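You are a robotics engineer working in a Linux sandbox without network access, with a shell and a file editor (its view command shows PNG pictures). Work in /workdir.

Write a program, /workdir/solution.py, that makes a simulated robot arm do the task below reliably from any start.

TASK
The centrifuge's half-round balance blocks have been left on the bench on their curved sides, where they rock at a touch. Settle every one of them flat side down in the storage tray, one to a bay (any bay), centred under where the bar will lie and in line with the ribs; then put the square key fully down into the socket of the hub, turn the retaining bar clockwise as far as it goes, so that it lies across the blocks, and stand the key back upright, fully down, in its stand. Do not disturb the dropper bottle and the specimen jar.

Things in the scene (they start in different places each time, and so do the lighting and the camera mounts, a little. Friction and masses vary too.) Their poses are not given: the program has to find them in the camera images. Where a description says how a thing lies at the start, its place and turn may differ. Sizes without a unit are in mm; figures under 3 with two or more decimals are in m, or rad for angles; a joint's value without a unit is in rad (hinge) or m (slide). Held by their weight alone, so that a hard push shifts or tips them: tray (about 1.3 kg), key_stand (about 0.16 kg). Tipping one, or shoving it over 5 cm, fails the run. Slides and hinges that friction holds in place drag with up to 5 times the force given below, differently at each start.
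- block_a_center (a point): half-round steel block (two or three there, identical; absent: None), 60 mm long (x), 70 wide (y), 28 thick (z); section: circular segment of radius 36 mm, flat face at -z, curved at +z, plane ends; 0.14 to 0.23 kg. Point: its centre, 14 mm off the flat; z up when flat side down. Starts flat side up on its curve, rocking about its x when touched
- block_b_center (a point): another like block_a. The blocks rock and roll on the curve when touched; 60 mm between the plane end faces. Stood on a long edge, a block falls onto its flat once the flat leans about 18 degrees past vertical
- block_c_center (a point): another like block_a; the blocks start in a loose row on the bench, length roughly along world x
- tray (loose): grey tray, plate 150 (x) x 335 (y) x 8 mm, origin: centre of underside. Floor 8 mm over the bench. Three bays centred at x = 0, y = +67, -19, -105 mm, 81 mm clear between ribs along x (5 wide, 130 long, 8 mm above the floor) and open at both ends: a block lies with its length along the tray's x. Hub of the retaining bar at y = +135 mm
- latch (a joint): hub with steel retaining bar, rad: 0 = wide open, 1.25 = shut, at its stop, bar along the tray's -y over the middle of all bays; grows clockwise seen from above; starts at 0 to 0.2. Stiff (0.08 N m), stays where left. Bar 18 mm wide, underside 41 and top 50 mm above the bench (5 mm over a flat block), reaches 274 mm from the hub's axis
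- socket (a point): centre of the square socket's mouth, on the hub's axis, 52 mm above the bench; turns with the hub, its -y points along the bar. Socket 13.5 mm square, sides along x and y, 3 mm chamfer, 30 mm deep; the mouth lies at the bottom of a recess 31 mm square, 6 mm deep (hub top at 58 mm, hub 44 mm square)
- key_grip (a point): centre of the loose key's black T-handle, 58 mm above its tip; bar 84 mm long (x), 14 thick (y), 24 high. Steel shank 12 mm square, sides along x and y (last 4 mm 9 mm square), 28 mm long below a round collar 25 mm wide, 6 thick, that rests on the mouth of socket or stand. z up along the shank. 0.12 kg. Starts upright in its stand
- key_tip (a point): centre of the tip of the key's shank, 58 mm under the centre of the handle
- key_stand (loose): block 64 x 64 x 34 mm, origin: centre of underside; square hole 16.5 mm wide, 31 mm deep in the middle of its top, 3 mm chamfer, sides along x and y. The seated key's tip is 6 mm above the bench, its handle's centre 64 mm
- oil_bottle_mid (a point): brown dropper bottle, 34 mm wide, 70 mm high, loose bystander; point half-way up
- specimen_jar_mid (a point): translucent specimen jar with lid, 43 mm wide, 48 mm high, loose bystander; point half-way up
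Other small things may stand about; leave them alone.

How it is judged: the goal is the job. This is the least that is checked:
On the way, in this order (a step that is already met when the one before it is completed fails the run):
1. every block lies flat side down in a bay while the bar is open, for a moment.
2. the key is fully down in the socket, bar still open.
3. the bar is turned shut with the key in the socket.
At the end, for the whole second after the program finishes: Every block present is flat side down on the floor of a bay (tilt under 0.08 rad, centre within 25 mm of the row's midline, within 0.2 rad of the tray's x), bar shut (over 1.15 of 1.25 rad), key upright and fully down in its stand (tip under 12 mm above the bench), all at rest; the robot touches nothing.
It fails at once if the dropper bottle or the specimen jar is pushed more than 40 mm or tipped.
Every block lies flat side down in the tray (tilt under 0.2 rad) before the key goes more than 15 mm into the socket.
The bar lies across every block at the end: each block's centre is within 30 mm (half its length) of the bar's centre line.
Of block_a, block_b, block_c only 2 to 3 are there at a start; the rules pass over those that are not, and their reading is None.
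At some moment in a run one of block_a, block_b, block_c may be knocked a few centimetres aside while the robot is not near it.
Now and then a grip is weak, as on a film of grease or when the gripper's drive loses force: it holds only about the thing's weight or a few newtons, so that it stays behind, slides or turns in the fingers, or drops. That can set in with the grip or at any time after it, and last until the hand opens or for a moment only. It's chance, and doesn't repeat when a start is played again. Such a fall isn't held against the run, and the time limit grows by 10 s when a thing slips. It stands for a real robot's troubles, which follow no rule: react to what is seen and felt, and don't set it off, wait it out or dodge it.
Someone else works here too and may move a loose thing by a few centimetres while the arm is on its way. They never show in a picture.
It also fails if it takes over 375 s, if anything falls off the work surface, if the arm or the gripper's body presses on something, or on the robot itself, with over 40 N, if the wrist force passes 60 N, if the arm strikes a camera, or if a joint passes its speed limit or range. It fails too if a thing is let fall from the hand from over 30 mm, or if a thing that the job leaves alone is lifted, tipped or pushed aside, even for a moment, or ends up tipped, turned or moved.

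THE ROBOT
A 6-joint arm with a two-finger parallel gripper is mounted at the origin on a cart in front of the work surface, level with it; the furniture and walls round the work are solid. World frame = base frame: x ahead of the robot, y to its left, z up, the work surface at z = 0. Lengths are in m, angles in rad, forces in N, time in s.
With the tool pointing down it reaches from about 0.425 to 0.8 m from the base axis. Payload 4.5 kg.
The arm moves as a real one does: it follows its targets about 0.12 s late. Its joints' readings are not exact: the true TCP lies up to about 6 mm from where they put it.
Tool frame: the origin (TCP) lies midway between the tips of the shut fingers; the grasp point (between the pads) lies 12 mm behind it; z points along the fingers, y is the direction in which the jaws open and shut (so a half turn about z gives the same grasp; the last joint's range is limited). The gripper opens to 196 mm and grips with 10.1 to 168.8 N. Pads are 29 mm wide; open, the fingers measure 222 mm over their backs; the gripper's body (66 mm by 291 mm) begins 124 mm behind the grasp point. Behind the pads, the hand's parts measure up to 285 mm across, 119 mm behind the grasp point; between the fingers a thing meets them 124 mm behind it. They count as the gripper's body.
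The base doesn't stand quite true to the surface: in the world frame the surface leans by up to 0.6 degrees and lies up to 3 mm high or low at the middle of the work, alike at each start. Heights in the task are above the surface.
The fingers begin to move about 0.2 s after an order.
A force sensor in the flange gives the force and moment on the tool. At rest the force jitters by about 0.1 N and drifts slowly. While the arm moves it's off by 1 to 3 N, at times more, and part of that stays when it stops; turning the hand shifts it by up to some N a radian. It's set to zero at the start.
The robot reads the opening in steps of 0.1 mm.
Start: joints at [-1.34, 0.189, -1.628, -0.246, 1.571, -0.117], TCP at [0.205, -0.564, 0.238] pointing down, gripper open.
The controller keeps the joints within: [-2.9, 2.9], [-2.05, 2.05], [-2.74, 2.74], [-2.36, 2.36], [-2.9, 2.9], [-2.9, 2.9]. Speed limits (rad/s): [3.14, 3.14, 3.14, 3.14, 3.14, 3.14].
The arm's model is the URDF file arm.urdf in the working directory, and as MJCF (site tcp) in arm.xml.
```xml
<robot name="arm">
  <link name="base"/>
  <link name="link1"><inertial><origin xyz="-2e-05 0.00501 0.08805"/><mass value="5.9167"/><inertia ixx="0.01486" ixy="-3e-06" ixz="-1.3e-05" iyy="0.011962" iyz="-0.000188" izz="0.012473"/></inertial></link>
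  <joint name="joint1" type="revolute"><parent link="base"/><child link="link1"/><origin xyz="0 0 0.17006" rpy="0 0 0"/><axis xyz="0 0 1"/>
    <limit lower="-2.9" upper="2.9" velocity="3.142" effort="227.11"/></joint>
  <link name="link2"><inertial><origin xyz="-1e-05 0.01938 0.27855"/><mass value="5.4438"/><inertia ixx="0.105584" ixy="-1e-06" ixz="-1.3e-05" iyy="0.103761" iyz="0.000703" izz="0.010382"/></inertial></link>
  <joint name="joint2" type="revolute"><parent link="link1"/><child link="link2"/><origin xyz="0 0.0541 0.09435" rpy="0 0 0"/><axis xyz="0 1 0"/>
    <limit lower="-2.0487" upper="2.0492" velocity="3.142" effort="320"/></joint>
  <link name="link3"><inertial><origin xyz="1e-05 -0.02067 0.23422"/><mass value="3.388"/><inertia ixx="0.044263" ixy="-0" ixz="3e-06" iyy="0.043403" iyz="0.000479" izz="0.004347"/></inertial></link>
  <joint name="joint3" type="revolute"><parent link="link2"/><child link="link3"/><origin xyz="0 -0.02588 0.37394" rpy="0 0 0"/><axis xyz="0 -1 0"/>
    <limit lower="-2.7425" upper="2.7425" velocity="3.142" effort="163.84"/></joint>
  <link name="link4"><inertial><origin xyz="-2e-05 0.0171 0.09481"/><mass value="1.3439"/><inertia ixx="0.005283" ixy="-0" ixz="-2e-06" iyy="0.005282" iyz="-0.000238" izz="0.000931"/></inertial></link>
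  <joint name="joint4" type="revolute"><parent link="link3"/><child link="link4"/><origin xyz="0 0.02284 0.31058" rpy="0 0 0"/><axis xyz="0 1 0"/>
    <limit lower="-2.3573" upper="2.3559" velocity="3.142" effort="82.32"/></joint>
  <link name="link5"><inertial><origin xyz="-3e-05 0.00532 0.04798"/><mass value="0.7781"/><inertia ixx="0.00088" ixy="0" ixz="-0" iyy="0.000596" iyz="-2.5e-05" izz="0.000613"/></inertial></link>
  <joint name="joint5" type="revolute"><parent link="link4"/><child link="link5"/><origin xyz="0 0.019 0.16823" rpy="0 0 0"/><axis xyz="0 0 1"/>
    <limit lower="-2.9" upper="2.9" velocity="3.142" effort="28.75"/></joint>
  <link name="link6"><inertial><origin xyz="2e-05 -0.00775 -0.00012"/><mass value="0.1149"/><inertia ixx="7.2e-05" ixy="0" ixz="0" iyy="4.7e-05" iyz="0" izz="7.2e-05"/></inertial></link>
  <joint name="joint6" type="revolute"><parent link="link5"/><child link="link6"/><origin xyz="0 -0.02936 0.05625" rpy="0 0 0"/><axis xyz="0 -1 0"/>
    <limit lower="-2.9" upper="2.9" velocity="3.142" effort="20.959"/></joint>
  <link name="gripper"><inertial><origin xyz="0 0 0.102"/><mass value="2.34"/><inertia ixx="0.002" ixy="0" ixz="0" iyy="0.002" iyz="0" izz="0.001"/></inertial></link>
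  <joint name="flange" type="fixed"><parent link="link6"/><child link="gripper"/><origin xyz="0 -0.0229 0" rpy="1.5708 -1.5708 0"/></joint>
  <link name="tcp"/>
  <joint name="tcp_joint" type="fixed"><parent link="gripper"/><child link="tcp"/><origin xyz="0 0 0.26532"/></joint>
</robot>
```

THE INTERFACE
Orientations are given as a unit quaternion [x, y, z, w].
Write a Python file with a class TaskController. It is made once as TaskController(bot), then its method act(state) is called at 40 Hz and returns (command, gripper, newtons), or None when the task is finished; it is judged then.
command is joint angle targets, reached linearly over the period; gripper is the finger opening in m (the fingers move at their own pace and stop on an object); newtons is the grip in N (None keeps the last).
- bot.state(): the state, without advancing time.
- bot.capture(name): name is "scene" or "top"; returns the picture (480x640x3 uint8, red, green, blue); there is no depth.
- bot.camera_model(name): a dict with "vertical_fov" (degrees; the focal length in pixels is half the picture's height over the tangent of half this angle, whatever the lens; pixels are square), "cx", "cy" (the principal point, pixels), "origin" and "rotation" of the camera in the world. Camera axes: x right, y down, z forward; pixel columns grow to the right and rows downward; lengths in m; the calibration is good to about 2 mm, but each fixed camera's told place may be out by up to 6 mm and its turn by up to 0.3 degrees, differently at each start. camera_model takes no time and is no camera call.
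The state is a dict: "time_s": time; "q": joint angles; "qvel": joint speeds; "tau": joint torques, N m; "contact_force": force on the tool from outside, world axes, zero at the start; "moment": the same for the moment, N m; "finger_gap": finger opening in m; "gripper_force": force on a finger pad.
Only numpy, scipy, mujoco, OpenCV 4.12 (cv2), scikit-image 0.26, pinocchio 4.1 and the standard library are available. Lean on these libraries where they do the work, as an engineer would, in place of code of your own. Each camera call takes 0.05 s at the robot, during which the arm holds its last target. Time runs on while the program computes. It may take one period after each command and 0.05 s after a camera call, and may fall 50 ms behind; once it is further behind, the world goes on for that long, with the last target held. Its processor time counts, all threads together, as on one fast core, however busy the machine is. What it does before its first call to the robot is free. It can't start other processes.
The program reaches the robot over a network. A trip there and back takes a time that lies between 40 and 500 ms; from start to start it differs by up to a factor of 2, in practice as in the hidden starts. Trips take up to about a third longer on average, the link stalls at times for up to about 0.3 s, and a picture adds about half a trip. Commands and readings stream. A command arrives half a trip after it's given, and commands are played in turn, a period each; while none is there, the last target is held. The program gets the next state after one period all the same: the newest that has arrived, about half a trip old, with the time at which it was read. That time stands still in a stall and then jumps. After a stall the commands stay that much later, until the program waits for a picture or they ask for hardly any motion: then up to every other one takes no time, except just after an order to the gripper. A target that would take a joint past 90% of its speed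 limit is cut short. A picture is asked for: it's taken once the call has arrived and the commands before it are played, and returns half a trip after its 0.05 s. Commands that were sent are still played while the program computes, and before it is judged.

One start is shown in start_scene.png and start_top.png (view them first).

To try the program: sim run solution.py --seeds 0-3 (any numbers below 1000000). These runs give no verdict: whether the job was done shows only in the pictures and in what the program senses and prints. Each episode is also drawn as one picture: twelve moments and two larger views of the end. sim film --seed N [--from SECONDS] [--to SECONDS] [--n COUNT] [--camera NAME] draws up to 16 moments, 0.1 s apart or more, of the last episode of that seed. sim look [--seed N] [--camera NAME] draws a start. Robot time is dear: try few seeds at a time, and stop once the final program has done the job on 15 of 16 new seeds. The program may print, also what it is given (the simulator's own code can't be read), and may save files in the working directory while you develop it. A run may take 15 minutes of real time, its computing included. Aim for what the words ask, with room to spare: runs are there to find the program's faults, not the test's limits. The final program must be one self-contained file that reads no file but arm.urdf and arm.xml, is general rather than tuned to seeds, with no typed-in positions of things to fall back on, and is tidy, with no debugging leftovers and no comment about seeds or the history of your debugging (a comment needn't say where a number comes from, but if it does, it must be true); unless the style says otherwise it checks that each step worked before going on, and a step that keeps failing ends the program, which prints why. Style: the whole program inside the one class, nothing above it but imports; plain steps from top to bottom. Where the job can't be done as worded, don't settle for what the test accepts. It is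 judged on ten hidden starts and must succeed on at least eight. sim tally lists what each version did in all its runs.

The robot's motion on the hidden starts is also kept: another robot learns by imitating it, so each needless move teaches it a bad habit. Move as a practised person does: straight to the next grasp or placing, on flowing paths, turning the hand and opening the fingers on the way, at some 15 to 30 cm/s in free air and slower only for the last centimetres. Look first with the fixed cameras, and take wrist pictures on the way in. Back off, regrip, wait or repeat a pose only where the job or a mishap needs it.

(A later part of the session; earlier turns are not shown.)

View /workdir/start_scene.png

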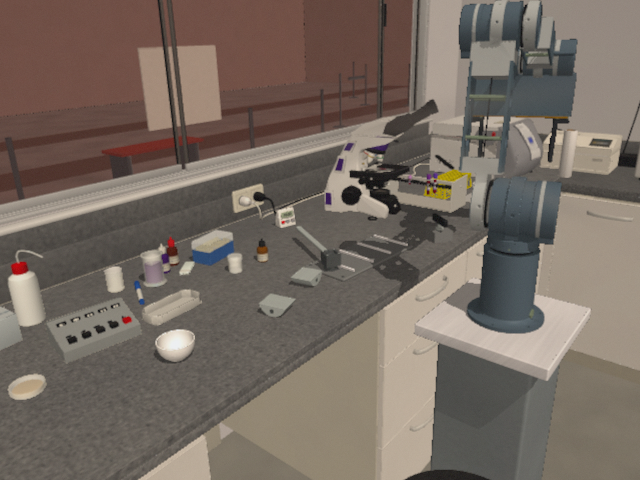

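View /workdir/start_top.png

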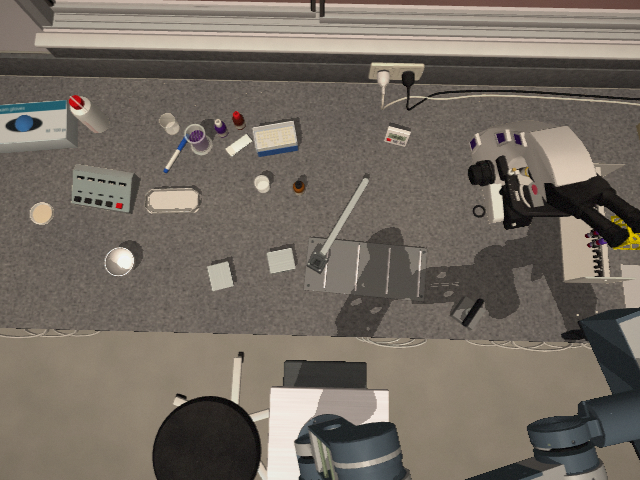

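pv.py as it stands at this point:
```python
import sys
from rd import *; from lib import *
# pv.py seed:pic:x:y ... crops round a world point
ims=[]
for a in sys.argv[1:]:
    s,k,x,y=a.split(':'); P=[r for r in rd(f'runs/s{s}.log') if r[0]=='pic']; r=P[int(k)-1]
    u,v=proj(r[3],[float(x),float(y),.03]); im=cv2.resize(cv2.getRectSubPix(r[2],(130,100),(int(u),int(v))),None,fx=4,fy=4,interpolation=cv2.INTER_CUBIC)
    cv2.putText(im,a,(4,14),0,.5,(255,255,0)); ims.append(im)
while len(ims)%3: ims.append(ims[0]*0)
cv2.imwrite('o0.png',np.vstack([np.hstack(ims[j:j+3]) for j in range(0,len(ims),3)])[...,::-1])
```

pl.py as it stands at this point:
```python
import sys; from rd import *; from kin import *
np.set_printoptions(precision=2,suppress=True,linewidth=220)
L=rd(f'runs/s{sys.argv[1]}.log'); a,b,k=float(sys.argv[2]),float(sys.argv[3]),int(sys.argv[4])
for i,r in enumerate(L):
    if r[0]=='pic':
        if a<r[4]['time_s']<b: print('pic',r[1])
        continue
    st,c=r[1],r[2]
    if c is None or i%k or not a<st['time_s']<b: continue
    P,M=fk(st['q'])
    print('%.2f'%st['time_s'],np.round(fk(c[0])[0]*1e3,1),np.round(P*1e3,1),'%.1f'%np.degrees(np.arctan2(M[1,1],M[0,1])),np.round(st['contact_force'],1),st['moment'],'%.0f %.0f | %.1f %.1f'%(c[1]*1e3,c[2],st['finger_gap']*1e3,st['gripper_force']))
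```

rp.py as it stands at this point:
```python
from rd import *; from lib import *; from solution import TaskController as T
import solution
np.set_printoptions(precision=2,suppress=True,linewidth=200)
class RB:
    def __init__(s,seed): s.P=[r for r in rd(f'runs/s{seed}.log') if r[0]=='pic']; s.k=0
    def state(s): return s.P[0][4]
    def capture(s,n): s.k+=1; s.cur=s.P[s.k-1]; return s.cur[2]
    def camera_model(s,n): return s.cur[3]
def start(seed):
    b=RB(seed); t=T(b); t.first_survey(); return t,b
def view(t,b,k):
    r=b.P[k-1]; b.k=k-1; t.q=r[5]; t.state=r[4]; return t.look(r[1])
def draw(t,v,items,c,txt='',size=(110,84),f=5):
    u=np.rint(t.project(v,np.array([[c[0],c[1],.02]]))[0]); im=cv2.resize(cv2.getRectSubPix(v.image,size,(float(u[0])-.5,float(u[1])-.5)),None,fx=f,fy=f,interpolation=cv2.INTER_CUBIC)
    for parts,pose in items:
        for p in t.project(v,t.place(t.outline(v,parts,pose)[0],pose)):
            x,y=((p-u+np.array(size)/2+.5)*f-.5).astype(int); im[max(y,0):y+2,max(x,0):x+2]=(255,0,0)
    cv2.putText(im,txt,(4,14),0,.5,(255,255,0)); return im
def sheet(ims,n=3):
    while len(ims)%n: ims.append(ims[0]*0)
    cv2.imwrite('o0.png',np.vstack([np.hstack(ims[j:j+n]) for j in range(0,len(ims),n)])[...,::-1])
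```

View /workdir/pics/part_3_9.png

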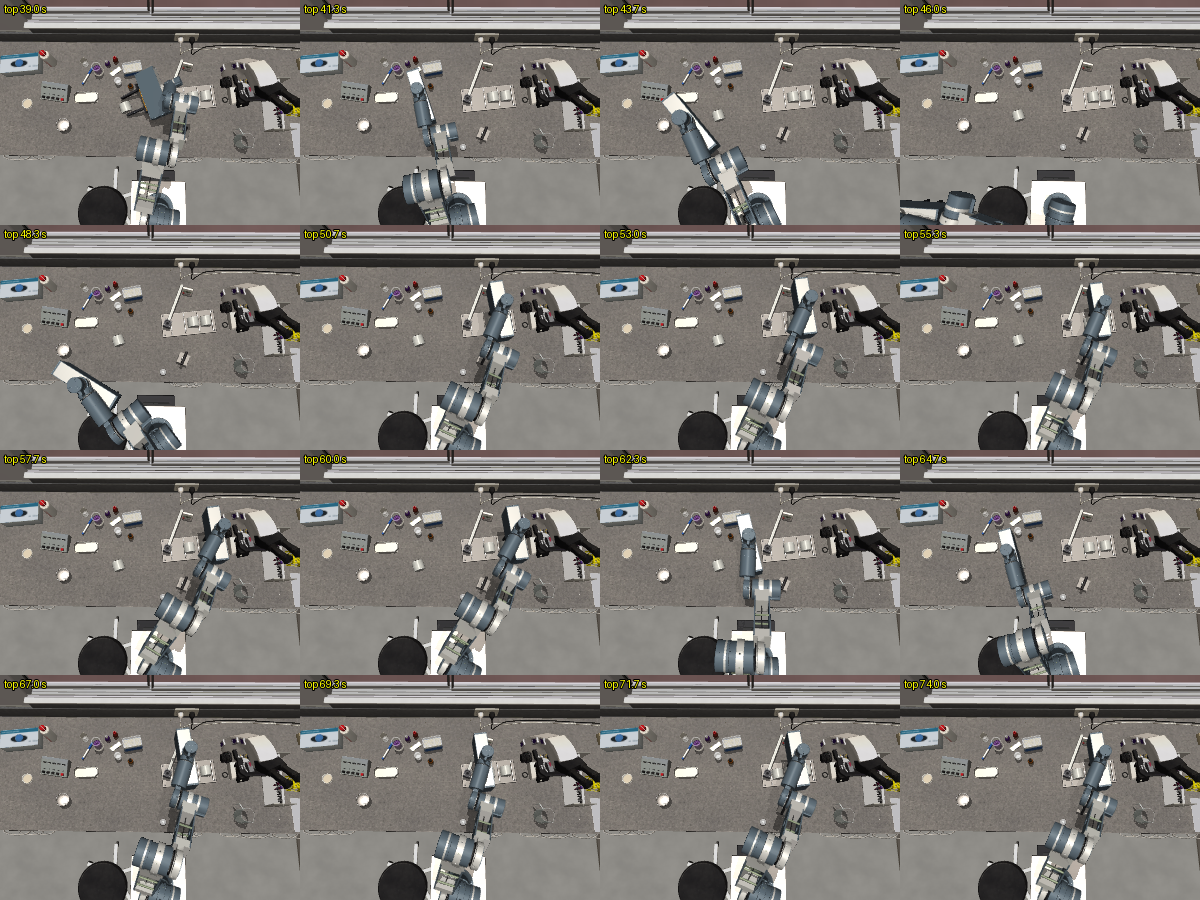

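```bash
cd /workdir && python3 pv.py 9:13:0.65:-0.22 9:18:0.65:-0.22 9:22:0.65:-0.22 9:24:0.8:-0.15 9:26:0.65:-0.2 9:28:0.65:-0.2; python3 pl.py 9 52 72 12
```

View /workdir/o0.png

```text
52.27 [ 655.5 -228.6   19.6] [ 655.7 -228.7   19.3] -173.9 [-0.1 -0.9  1.1] [ 0.05  0.01 -0.  ] 48 30 | 59.9 29.9
52.57 [ 655.6 -228.6   49.2] [ 654.9 -228.3   19.5] -173.9 [-0.4 -0.7 -3.5] [-0.04 -0.03 -0.01] 48 30 | 59.9 29.9
52.87 [ 653.7 -210.    81.8] [ 655.3 -228.5   48.5] -173.9 [-0.7  0.  -2.5] [-0.05 -0.04 -0.  ] 48 30 | 59.9 29.9
pic top
53.40 [ 653.6 -209.4   80.7] [ 653.3 -209.7   80.5] -173.3 [-0.2 -1.3 -2. ] [-0.01  0.01 -0.01] 48 30 | 59.9 29.9
53.69 [ 653.9 -209.5   52.2] [ 653.6 -209.6   80.5] -173.3 [-0.2 -1.  -1.3] [0.   0.04 0.  ] 48 10 | 59.9 29.9
54.00 [ 653.8 -209.5   28.1] [ 653.8 -209.6   53.1] -173.3 [ 0.7 -1.5 -3.3] [-0.02 -0.03  0.  ] 48 10 | 60.2 10.1
54.30 [ 653.8 -209.5   18.9] [ 653.6 -209.4   28.6] -173.3 [-1.1 -0.6 -2.1] [-0.01  0.    0.  ] 48 10 | 60.2 10.1
54.60 [ 653.7 -209.5   17. ] [ 654.3 -209.7   19.9] -173.3 [-0.5 -0.9  2.9] [-0.09 -0.04 -0.01] 84 10 | 59.9 10.1
54.89 [ 653.7 -209.5   17. ] [ 654.  -209.5   17.4] -173.3 [ 0.3 -2.3  3.3] [-0.15 -0.14 -0.03] 84 10 | 59.9 10.1
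55.19 [ 653.8 -209.5   27.6] [ 653.5 -209.3   16.6] -173.3 [-0.2 -1.3 -0. ] [ 0.   -0.01  0.  ] 84 10 | 83.8 0.0
55.50 [ 656.2 -237.8   64.1] [ 653.  -209.1   27.7] -173.3 [-0.5  0.1 -1. ] [-0.02  0.01 -0.  ] 90 10 | 84.0 0.0
55.80 [ 660.3 -295.5   58.7] [ 657.5 -238.7   64.1] -173.4 [ 0.9  2.  -0.8] [0.14 0.03 0.01] 90 10 | 89.9 0.0
pic top
56.35 [ 660.4 -296.2   55.2] [ 660.4 -295.4   58.2] -173.7 [-0.1 -0.7 -0.1] [ 0.01 -0.02 -0.  ] 90 10 | 90.0 0.0
56.67 [ 660.6 -296.6   21.8] [ 661.6 -296.6   54.8] -173.7 [-0.3 -0.9  2.3] [-0.01 -0.02  0.01] 90 10 | 90.0 0.0
56.97 [ 660.6 -296.6   19. ] [ 660.2 -296.3   22.7] -173.7 [-0.4 -1.2 -1.4] [ 0.01 -0.01 -0.  ] 48 30 | 90.0 0.0
57.27 [ 660.6 -296.6   19. ] [ 660.8 -296.6   19.2] -173.7 [-0.5 -0.9  0.1] [ 0.01 -0.   -0.  ] 48 30 | 77.9 0.0
57.58 [ 660.7 -296.6   34.7] [ 660.8 -296.7   19.2] -173.7 [-0.7 -0.8  0.6] [0.01 0.01 0.  ] 48 30 | 59.8 30.0
57.86 [ 663.5 -294.7   81.2] [ 660.  -296.3   23.2] -173.7 [-0.2 -0.4 -0.9] [-0.01 -0.02 -0.01] 48 30 | 59.8 30.0
pic top
58.58 [ 663.5 -294.7   79.4] [ 663.  -294.8   80.3] -173.3 [-0.2 -0.8 -1.9] [-0.    0.01  0.01] 48 30 | 59.8 30.0
58.88 [ 663.6 -294.8   46.5] [ 664.2 -295.1   80. ] -173.3 [-0.3 -0.5  0.3] [-0.03  0.04  0.02] 48 10 | 59.9 10.8
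59.18 [ 663.5 -294.8   26.2] [ 663.3 -294.6   47.3] -173.3 [ 0.2 -1.  -2.8] [ 0.01 -0.01  0.  ] 48 10 | 59.9 10.1
59.48 [ 663.5 -294.8   17.9] [ 663.5 -294.7   26.6] -173.3 [-0.3 -1.2 -2.1] [0.02 0.01 0.01] 48 10 | 59.9 10.1
59.78 [ 663.5 -294.8   17. ] [ 664.1 -295.1   19.2] -173.3 [ 0.3 -0.3  5.8] [ 0.12  0.3  -0.02] 84 10 | 59.9 10.1
60.08 [ 663.5 -294.8   17. ] [ 664.6 -295.5   18.8] -173.3 [-0.7 -0.5 -0.1] [-0.01 -0.01  0.01] 84 10 | 62.4 0.0
60.39 [ 663.5 -294.8   26.3] [ 663.6 -294.9   17.1] -173.3 [-0.1 -1.2  0.3] [-0.01 -0.   -0.02] 90 10 | 83.9 0.0
60.58 [ 658.8 -272.2   63.5] [ 662.2 -294.1   18.6] -173.3 [-1.   0.  -1.5] [0.01 0.03 0.  ] 90 10 | 84.0 0.0
60.98 [ 642.1 -198.2   83.1] [ 661.2 -283.8   53.9] -173.1 [ 0.1 -2.2 -0.1] [-0.25 -0.03 -0.01] 90 10 | 89.9 0.0
61.28 [ 624.1 -119.6   90.4] [ 647.4 -219.4   80.3] -172.1 [-0.3 -1.7  1.6] [-0.01  0.   -0.01] 90 10 | 90.0 0.0
61.58 [606.  -40.7  93. ] [ 629.4 -140.9   89.6] -170.8 [-0.1 -1.  -0.6] [-0.01  0.    0.  ] 90 10 | 90.0 0.0
61.88 [587.9  38.2  92.1] [611.4 -62.1  93.3] -169.5 [-1.1 -1.9 -0.2] [-0.01  0.   -0.01] 90 10 | 90.0 0.0
62.18 [569.9 116.9  87.3] [593.3  16.8  93.3] -168.2 [ 0.5 -1.7 -0.8] [ 0.01  0.01 -0.01] 90 10 | 90.0 0.0
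62.48 [552.  194.7  75.4] [575.8  93.4  89.8] -166.9 [ 1.5 -1.8  0.7] [0.01 0.02 0.  ] 90 10 | 90.0 0.0
62.78 [540.4 243.   52.3] [557.8 173.9  81.6] -165.6 [ 0.3 -0.3  1. ] [ 0.02 -0.01 -0.  ] 90 10 | 90.0 0.0
pic top
63.65 [539.9 244.9  24.5] [540.2 244.9  49.7] -164.5 [-0.2 -0.8  1.5] [-0.    0.    0.01] 90 10 | 90.0 0.0
63.93 [539.8 244.9  11. ] [539.8 245.   24.9] -164.5 [ 0.3  0.1 -0.6] [-0.01 -0.02  0.  ] 48 30 | 90.0 0.0
64.25 [539.8 244.9  11. ] [539.8 245.   11.2] -164.5 [-0.5 -0.2  0.1] [-0.02 -0.   -0.  ] 48 30 | 90.0 0.0
64.54 [539.8 244.9  11.6] [539.9 245.   11.2] -164.5 [-0.6 -0.1 -0. ] [0.   0.11 0.02] 48 30 | 60.4 29.5
64.86 [543.1 235.7  45.1] [539.4 244.8  11.3] -164.5 [-0.  -0.7 -2.1] [ 0.   -0.07 -0.01] 48 30 | 60.4 29.5
65.14 [559.  178.9  92.8] [541.7 236.2  41.3] -164.7 [-1.1  1.5 -3.8] [0.18 0.06 0.01] 48 30 | 60.4 29.5
65.45 [580.  104.1 113.8] [558.4 180.9  90.7] -166.0 [ 0.3  0.1 -1.6] [0.03 0.02 0.01] 48 30 | 60.4 29.5
65.75 [601.7  26.7 121.2] [579.1 106.6 112.2] -167.7 [ 0.2  0.3 -1.9] [-0.02  0.01  0.  ] 48 30 | 60.4 29.5
66.03 [623.5 -51.1 117.8] [600.   33.6 121.2] -169.4 [-0.3  1.2 -3.8] [-0.01  0.01  0.01] 48 30 | 60.4 29.5
66.34 [ 642.5 -119.7   94.9] [617.6 -29.6 120.1] -170.9 [-2.3  2.6 -1.8] [0.42 0.12 0.04] 48 30 | 60.4 29.5
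66.63 [ 646.  -133.6   81. ] [636.6 -97.6 105.6] -172.5 [ 0.5 -0.7 -1.7] [-0.16 -0.07  0.01] 48 30 | 60.4 29.5
pic top
67.22 [ 646.1 -133.6   78.6] [ 646.1 -133.3   81.3] -173.3 [-0.7 -0.6 -2.4] [-0.01  0.01  0.01] 48 30 | 60.4 29.5
67.51 [ 645.7 -131.6   45.6] [ 647.2 -133.9   78.6] -173.3 [-0.7 -0.2  0.2] [-0.06 -0.01 -0.01] 48 10 | 60.7 9.9
67.82 [ 644.9 -125.4   26.5] [ 645.4 -132.1   45.6] -173.4 [-1.  -0.7 -2.2] [-0.05  0.01 -0.  ] 48 10 | 60.7 9.9
68.11 [ 644.9 -125.3   18.1] [ 644.9 -125.9   27. ] -173.4 [-0.5 -0.9 -2.8] [0.03 0.01 0.  ] 48 10 | 60.7 9.9
68.42 [ 644.8 -125.3   17. ] [ 644.9 -125.4   18.4] -173.4 [-4.4  0.2  7.5] [0.33 1.17 0.01] 84 10 | 60.7 9.9
68.72 [ 644.8 -125.3   17. ] [ 645.9 -125.7   18.4] -173.4 [ 0.1 -1.4  0.5] [ 0.01 -0.08 -0.  ] 84 10 | 61.5 0.0
69.02 [ 644.9 -125.3   35. ] [ 645.1 -125.4   17.2] -173.4 [ 0.  -1.3 -0.1] [-0.    0.   -0.01] 90 10 | 83.9 0.0
69.32 [ 648.6 -168.7   67.2] [ 644.2 -125.2   33.6] -173.4 [-0.8 -1.9 -1.4] [-0.02  0.    0.  ] 90 10 | 84.0 0.0
69.62 [ 650.5 -194.2   58. ] [ 649.9 -165.9   66.7] -173.0 [ 1.4 -1.6  2.6] [-0.12 -0.02  0.01] 90 10 | 89.9 0.0
pic top
70.04 [ 650.5 -194.5   41.5] [ 650.5 -193.6   58.1] -172.7 [-0.4 -1.  -0.1] [-0.01  0.01  0.01] 90 10 | 90.0 0.0
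70.44 [ 650.4 -194.7   19. ] [ 651.7 -194.7   51.8] -172.7 [-0.5 -1.3  1.2] [-0.01 -0.03 -0.01] 90 10 | 90.0 0.0
70.71 [ 650.4 -194.7   19. ] [ 649.9 -194.4   22.2] -172.7 [-0.5 -0.4 -1.9] [-0.01  0.01  0.01] 48 30 | 90.0 0.0
71.05 [ 650.4 -194.7   19. ] [ 650.6 -194.8   19.2] -172.6 [-0.4 -1.1 -0.1] [-0.01  0.01  0.  ] 48 30 | 64.2 0.0
71.33 [ 650.4 -194.7   41.5] [ 650.5 -194.8   19.2] -172.6 [-0.2 -0.9  0.5] [-0.04 -0.06  0.  ] 48 30 | 59.9 30.0
71.65 [ 653.5 -207.4   82.7] [ 649.4 -194.4   33.6] -172.6 [-0.5  0.3 -3.3] [-0.01 -0.02 -0.  ] 48 30 | 59.9 30.0
```

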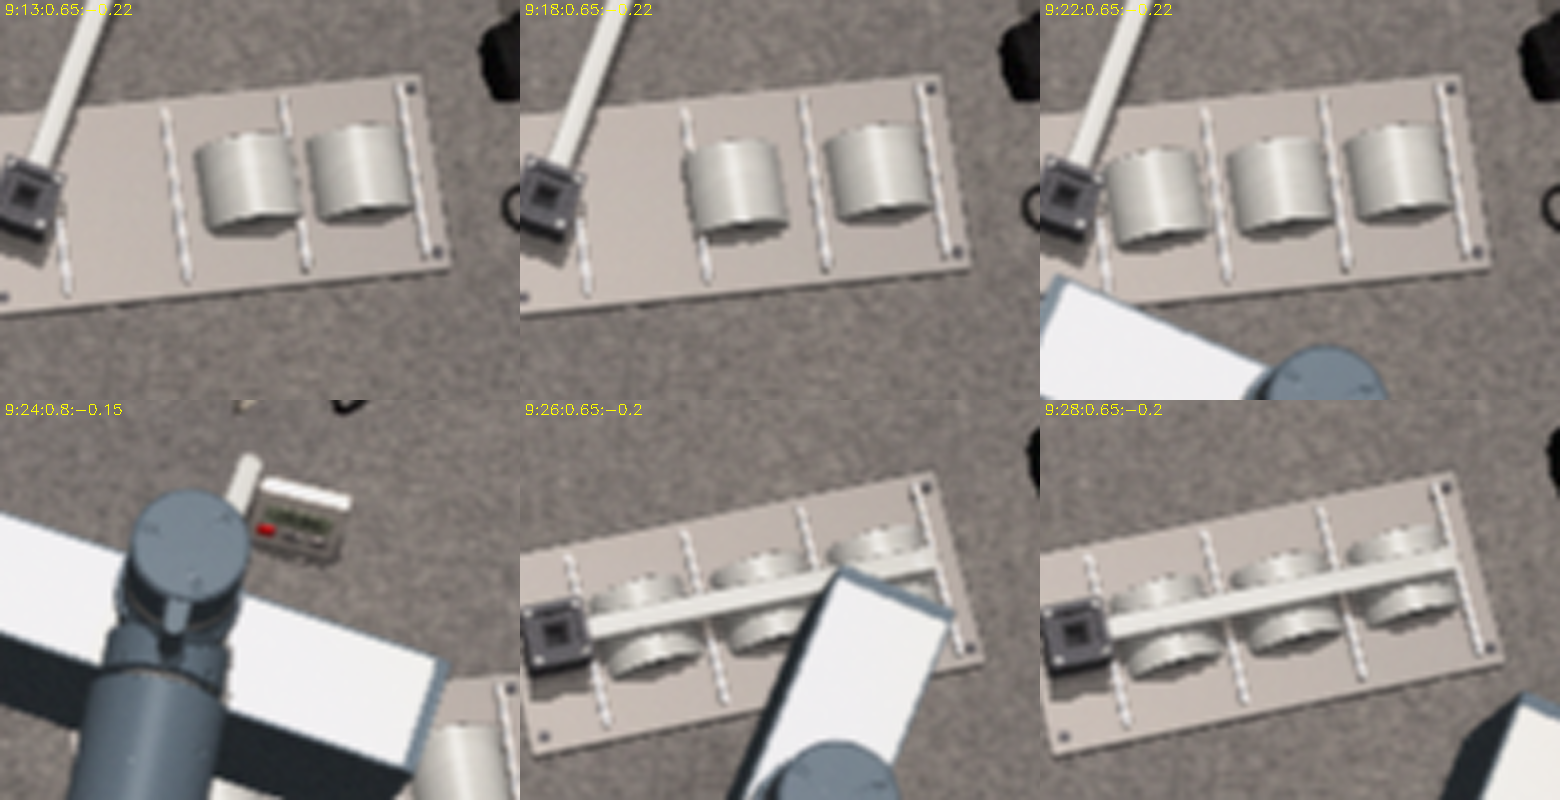

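```bash
cd /workdir && cat > t6.py <<'E'
from rp import *
import builtins
from types import SimpleNamespace
P=builtins.print; solution.print=lambda *a:None
for seed,ks in ((9,(13,18,22)),(5,(9,)),(2,None),(3,None),(4,None),(0,None),(1,None)):
    t,b=start(seed)
    for k in ks or range(3,len(b.P)+1):
        if b.P[k-1][1]!='top': continue
        top=view(t,b,k)
        t.tray.pose=t.fit(top,t.shapes['tray'],t.tray.pose,(.03,.03))[0]
        for bay in t.BAYS:
            p=t.on_tray(0,bay)
            if not t.in_sight(top,p) or t.shading(top,p)<.04: continue
            ribs=[t.place(c,t.tray.pose) for c,_ in t.shapes['tray']]
            v=SimpleNamespace(**{**vars(top),'slope':top.slope*t.mask(top,ribs,1)[...,None]})
            out=[]
            dome,sh=t.shapes['flat down'][0]; dome=dome+[0,0,.008]
            s2=sh.copy(); s2[[8,17]]=-1
            s3=s2.copy(); s3[s3==0]=-1
            for vv,s in ((v,sh),(v,s2),(top,s2),(v,s3),(top,s3)):
                q,sc,_=t.fit(vv,[(dome,s)],p,(.04,.04)); x,y,a=t.place_in_tray(SimpleNamespace(pose=q))
                out.append('%5.1f %5.1f %5.2f (%.2f)'%(x*1e3,(y-bay)*1e3,a,sc))
            P(seed,k,bay,' | '.join(out))
E
python3 t6.py
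```

```text
9 13 -0.105   5.9  -1.2  0.03 (0.50) |   6.7  -3.8  0.01 (0.44) |   6.4  -5.0 -0.01 (0.59) |   4.6  -4.1 -0.01 (0.38) |   4.6  -4.6 -0.03 (0.51)
9 13 -0.019   7.3 -19.3 -0.02 (0.49) |   7.7  -8.4  0.02 (0.44) |   7.6 -10.4  0.01 (0.53) |   6.3  -8.3  0.08 (0.39) |   6.4 -10.3  0.03 (0.46)
9 18 -0.105  -2.3  -1.6  0.03 (0.51) |  -2.4  -4.3  0.02 (0.43) |  -2.4  -5.1  0.01 (0.57) |  -3.2  -4.7  0.09 (0.35) |  -4.1  -4.6 -0.02 (0.48)
9 18 -0.019  -2.6  16.0  0.02 (0.46) |  -2.6  16.0  0.02 (0.46) |  -3.0  14.8  0.04 (0.55) |  -4.4  16.1 -0.04 (0.41) |  -5.5  14.9 -0.01 (0.47)
9 22 -0.105  -3.1  -1.7  0.03 (0.51) |  -3.6  -4.2  0.03 (0.43) |  -2.9  -5.0  0.01 (0.57) |  -4.6  -4.1 -0.01 (0.36) |  -4.6  -4.6 -0.02 (0.48)
9 22 -0.019  -3.3  -0.7  0.04 (0.49) |  -3.8  -3.4  0.03 (0.44) |  -3.9  -4.2  0.02 (0.56) |  -5.8  -3.0  0.00 (0.36) |  -5.8  -3.8 -0.01 (0.47)
9 22 0.066  -2.6 -16.8 -0.02 (0.41) |  -3.4   1.8  0.06 (0.41) |  -3.2   1.5  0.08 (0.46) |  -5.2   1.2  0.10 (0.34) |  -5.2   0.9  0.08 (0.41)
5 9 -0.105  -2.4  -0.7 -0.02 (0.54) |  -3.0  -3.2 -0.04 (0.45) |  -2.1  -4.4  0.01 (0.61) |  -3.0  -3.5 -0.03 (0.40) |  -3.2  -4.0 -0.03 (0.54)
5 9 -0.019   0.8 -18.4 -0.08 (0.44) |   1.2   4.1  0.01 (0.38) |   1.1   4.4  0.02 (0.57) |   0.2   3.8 -0.07 (0.33) |  -1.1   4.2 -0.01 (0.51)
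2 7 -0.019  -1.8  -1.5 -0.02 (0.51) |  -1.6   0.2 -0.01 (0.36) |  -1.2  -6.2  0.01 (0.39) |  -2.3   0.4 -0.01 (0.23) |  -1.2   2.8 -0.08 (0.29)
2 8 -0.019  -0.5  -1.6  0.00 (0.51) |  -1.5   0.0 -0.01 (0.36) |  -1.2  -6.2  0.01 (0.39) |  -2.1   0.4 -0.01 (0.22) |  -1.0   3.1 -0.09 (0.28)
2 10 -0.019  -1.8  -1.3 -0.03 (0.51) |  -1.3   0.0 -0.01 (0.36) |  -1.0  -6.2  0.02 (0.39) |  -2.6  21.5 -0.02 (0.30) |  -2.0  20.9 -0.04 (0.31)
2 10 0.066  -1.2  -0.5 -0.02 (0.52) |  -1.6   0.7 -0.02 (0.43) |  -1.4   1.0 -0.07 (0.48) |  34.8  -0.5 -0.05 (0.28) |  36.4  -2.2 -0.10 (0.35)
2 14 0.066  -1.1   0.3 -0.01 (0.46) |  -0.7 -16.4 -0.02 (0.27) |  -1.0  -4.9  0.04 (0.36) |  -2.7  14.6 -0.02 (0.19) |  -3.1  -3.5  0.06 (0.28)
2 16 0.066  -1.1   0.3 -0.02 (0.46) |  -0.4 -16.6 -0.02 (0.27) |  -1.0  -4.9  0.03 (0.36) |  -2.3  14.1 -0.03 (0.19) |  -2.9  -3.5  0.06 (0.28)
2 17 -0.019  -2.6  19.9  0.06 (0.44) |  -3.2   3.0 -0.02 (0.41) |  -3.4   3.7 -0.02 (0.50) |  -3.2   4.2 -0.03 (0.27) |  -4.4   3.5  0.05 (0.36)
2 17 0.066  -1.1   0.3 -0.02 (0.46) |  -0.1 -32.3 -0.04 (0.31) |  -1.0  -4.9  0.03 (0.36) |  -2.5  15.1 -0.02 (0.19) |  -2.9  -3.5  0.06 (0.28)
3 7 -0.105  -0.1 -25.7 -0.08 (0.39) |   0.3  -2.0  0.03 (0.38) |   0.0  -2.3  0.04 (0.48) |  -0.7  -2.0  0.01 (0.37) |  -0.7  -2.0  0.01 (0.46)
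3 8 -0.105  -1.1 -25.7 -0.08 (0.39) |  -1.0  -2.0  0.03 (0.39) |  -0.7  -2.0  0.03 (0.47) |  -2.0  -1.8  0.01 (0.37) |  -1.9  -1.5  0.01 (0.46)
3 10 -0.105  -0.9  -1.5  0.03 (0.43) |  -0.7  -2.0  0.03 (0.42) |  -0.7  -2.7  0.03 (0.48) |  -2.0  -1.8  0.00 (0.40) |  -2.0  -2.3  0.00 (0.45)
3 10 -0.019  -1.5 -17.9 -0.02 (0.34) |  -2.5   4.7  0.04 (0.35) |  -2.0   5.0  0.02 (0.51) |  -3.0   4.8  0.04 (0.32) |  -4.0   5.0 -0.02 (0.49)
3 12 -0.105  -0.2  -2.0  0.03 (0.40) |  -0.2  -2.2  0.02 (0.39) |  -0.2  -2.5  0.03 (0.48) |  -1.0  -2.2  0.01 (0.38) |  -1.0  -2.2  0.01 (0.46)
3 12 -0.019  -2.0   5.1 -0.07 (0.35) |  -2.0   5.1 -0.07 (0.35) |  -1.5   5.3  0.03 (0.51) |  -2.8   5.7 -0.03 (0.33) |  -3.0   5.3 -0.02 (0.50)
3 13 -0.019  -0.3   5.0  0.06 (0.30) |  -0.3   5.0  0.06 (0.29) |  -0.3   5.3  0.04 (0.40) |  -2.0   5.7 -0.01 (0.28) |  -2.3   5.0  0.00 (0.39)
3 15 -0.105   1.3 -25.7 -0.07 (0.39) |   1.7  -1.0  0.03 (0.34) |   1.5  -3.3  0.04 (0.39) |  -0.5  -1.0  0.01 (0.31) |  -0.3  -3.5  0.03 (0.36)
3 15 -0.019  -0.7 -17.0 -0.04 (0.30) |  -2.3   5.3 -0.05 (0.29) |  -1.0   5.5  0.04 (0.40) |  -2.8   6.0 -0.02 (0.27) |  -3.0   5.3  0.00 (0.39)
4 6 -0.105  -0.3   6.2  0.07 (0.42) |  -0.1   0.5  0.02 (0.35) |  -0.2   1.0  0.03 (0.49) |  -1.1   0.6  0.07 (0.25) |  -2.0   1.4 -0.01 (0.39)
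4 7 -0.105  -0.8   6.4  0.07 (0.43) |  -0.6   0.4  0.03 (0.37) |  -0.7   1.1  0.03 (0.49) |  -2.3   0.4 -0.01 (0.27) |  -2.5   1.6 -0.01 (0.39)
4 9 -0.105  -0.8   6.4  0.08 (0.42) |  -0.8   0.4  0.02 (0.37) |  -1.2   1.3  0.05 (0.48) |  -2.5   0.3 -0.01 (0.27) |  -2.5   1.6 -0.02 (0.39)
4 9 -0.019   0.3  -1.7 -0.04 (0.45) |   0.2   2.0 -0.01 (0.39) |   0.3   2.5 -0.01 (0.54) |  -2.5   1.8  0.00 (0.32) |  -2.4   2.6  0.01 (0.46)
4 10 -0.105  -0.8   6.4  0.08 (0.43) |  -0.8   0.4  0.02 (0.37) |  -1.2   1.3  0.05 (0.48) |  -2.5   0.3 -0.01 (0.27) |  -2.5   1.6 -0.02 (0.39)
4 10 -0.019   0.3  -1.7 -0.04 (0.45) |   0.2   2.0 -0.01 (0.39) |   0.1   2.5 -0.01 (0.55) |  -2.5   1.8  0.01 (0.32) |  -2.4   2.6  0.01 (0.46)
4 11 -0.105  -0.3  -4.5 -0.02 (0.41) |  -0.1   0.5  0.02 (0.35) |  -0.2   1.0  0.03 (0.48) |  -1.6   1.0 -0.02 (0.26) |  -1.8   1.7 -0.02 (0.39)
4 12 -0.105  -0.3  -4.5 -0.02 (0.41) |  -0.1   0.5  0.02 (0.35) |  -0.2   1.2  0.03 (0.49) |  -0.6   0.7  0.09 (0.25) |  -1.8   1.7 -0.02 (0.39)
4 12 -0.019   1.1  -2.1 -0.04 (0.45) |   1.0   1.6  0.00 (0.39) |   1.1   2.7 -0.01 (0.55) |  -1.6   1.7  0.01 (0.32) |  -1.6   2.2 -0.01 (0.47)
4 12 0.066   1.1   0.7 -0.03 (0.48) |   0.5   3.1  0.02 (0.41) |   0.4   3.6  0.02 (0.48) |  -1.8   3.2  0.01 (0.33) |  -1.7   4.0  0.01 (0.39)
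4 15 -0.105   1.1  -1.8  0.01 (0.41) |   0.8   1.2  0.03 (0.34) |   0.3   2.6  0.06 (0.44) |   0.8   1.2 -0.10 (0.25) |  -1.3   1.7  0.01 (0.36)
4 15 -0.019   1.4  -2.3 -0.04 (0.41) |   1.8   1.3 -0.01 (0.33) |   1.3   2.7  0.03 (0.45) |  -0.4  26.2 -0.02 (0.24) |  -1.0   2.8 -0.01 (0.37)
4 17 -0.105   1.1  -1.8  0.01 (0.41) |   0.8   1.2  0.03 (0.34) |   0.7   1.9  0.03 (0.44) |  -0.1   0.7 -0.04 (0.25) |  -1.3   2.0  0.01 (0.36)
4 17 -0.019   1.8  -2.2 -0.04 (0.41) |   2.0   1.6 -0.01 (0.33) |   1.3   2.7  0.02 (0.45) |  -0.2  25.0 -0.02 (0.24) |  -1.0   2.8 -0.01 (0.36)
4 17 0.066   0.7   0.1 -0.02 (0.45) |   1.2   1.9  0.01 (0.41) |   1.0   2.9  0.01 (0.46) |  -1.3   2.0  0.01 (0.31) |  -1.5   3.0  0.01 (0.37)
0 6 -0.105   3.4  -7.4 -0.03 (0.43) |   3.5  -1.9  0.02 (0.30) |   3.2  -5.7  0.02 (0.43) |   1.2   9.9 -0.01 (0.17) |   2.0   4.4 -0.04 (0.30)
0 8 -0.105   4.2   0.2  0.03 (0.46) |   4.3  -2.0  0.01 (0.30) |   4.1  -5.3  0.02 (0.43) |   2.6   8.7 -0.02 (0.17) |   3.0   4.7 -0.04 (0.30)
0 10 -0.019   3.1   1.0  0.06 (0.45) |   2.5 -22.8 -0.08 (0.32) |   3.1  -5.2  0.03 (0.43) |   2.2 -23.3  0.06 (0.24) |   1.2   4.8 -0.02 (0.31)
0 12 -0.105   3.6  -7.1 -0.02 (0.43) |   3.9  -2.3  0.02 (0.30) |   3.4  -5.4  0.02 (0.43) |   1.6  17.6 -0.03 (0.25) |   2.2   4.6 -0.04 (0.30)
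0 12 -0.019   4.4   0.8  0.03 (0.47) |   3.3 -22.9 -0.10 (0.31) |   4.3  -5.0  0.03 (0.43) |   3.3 -22.7  0.06 (0.25) |   2.2   5.1 -0.01 (0.31)
```

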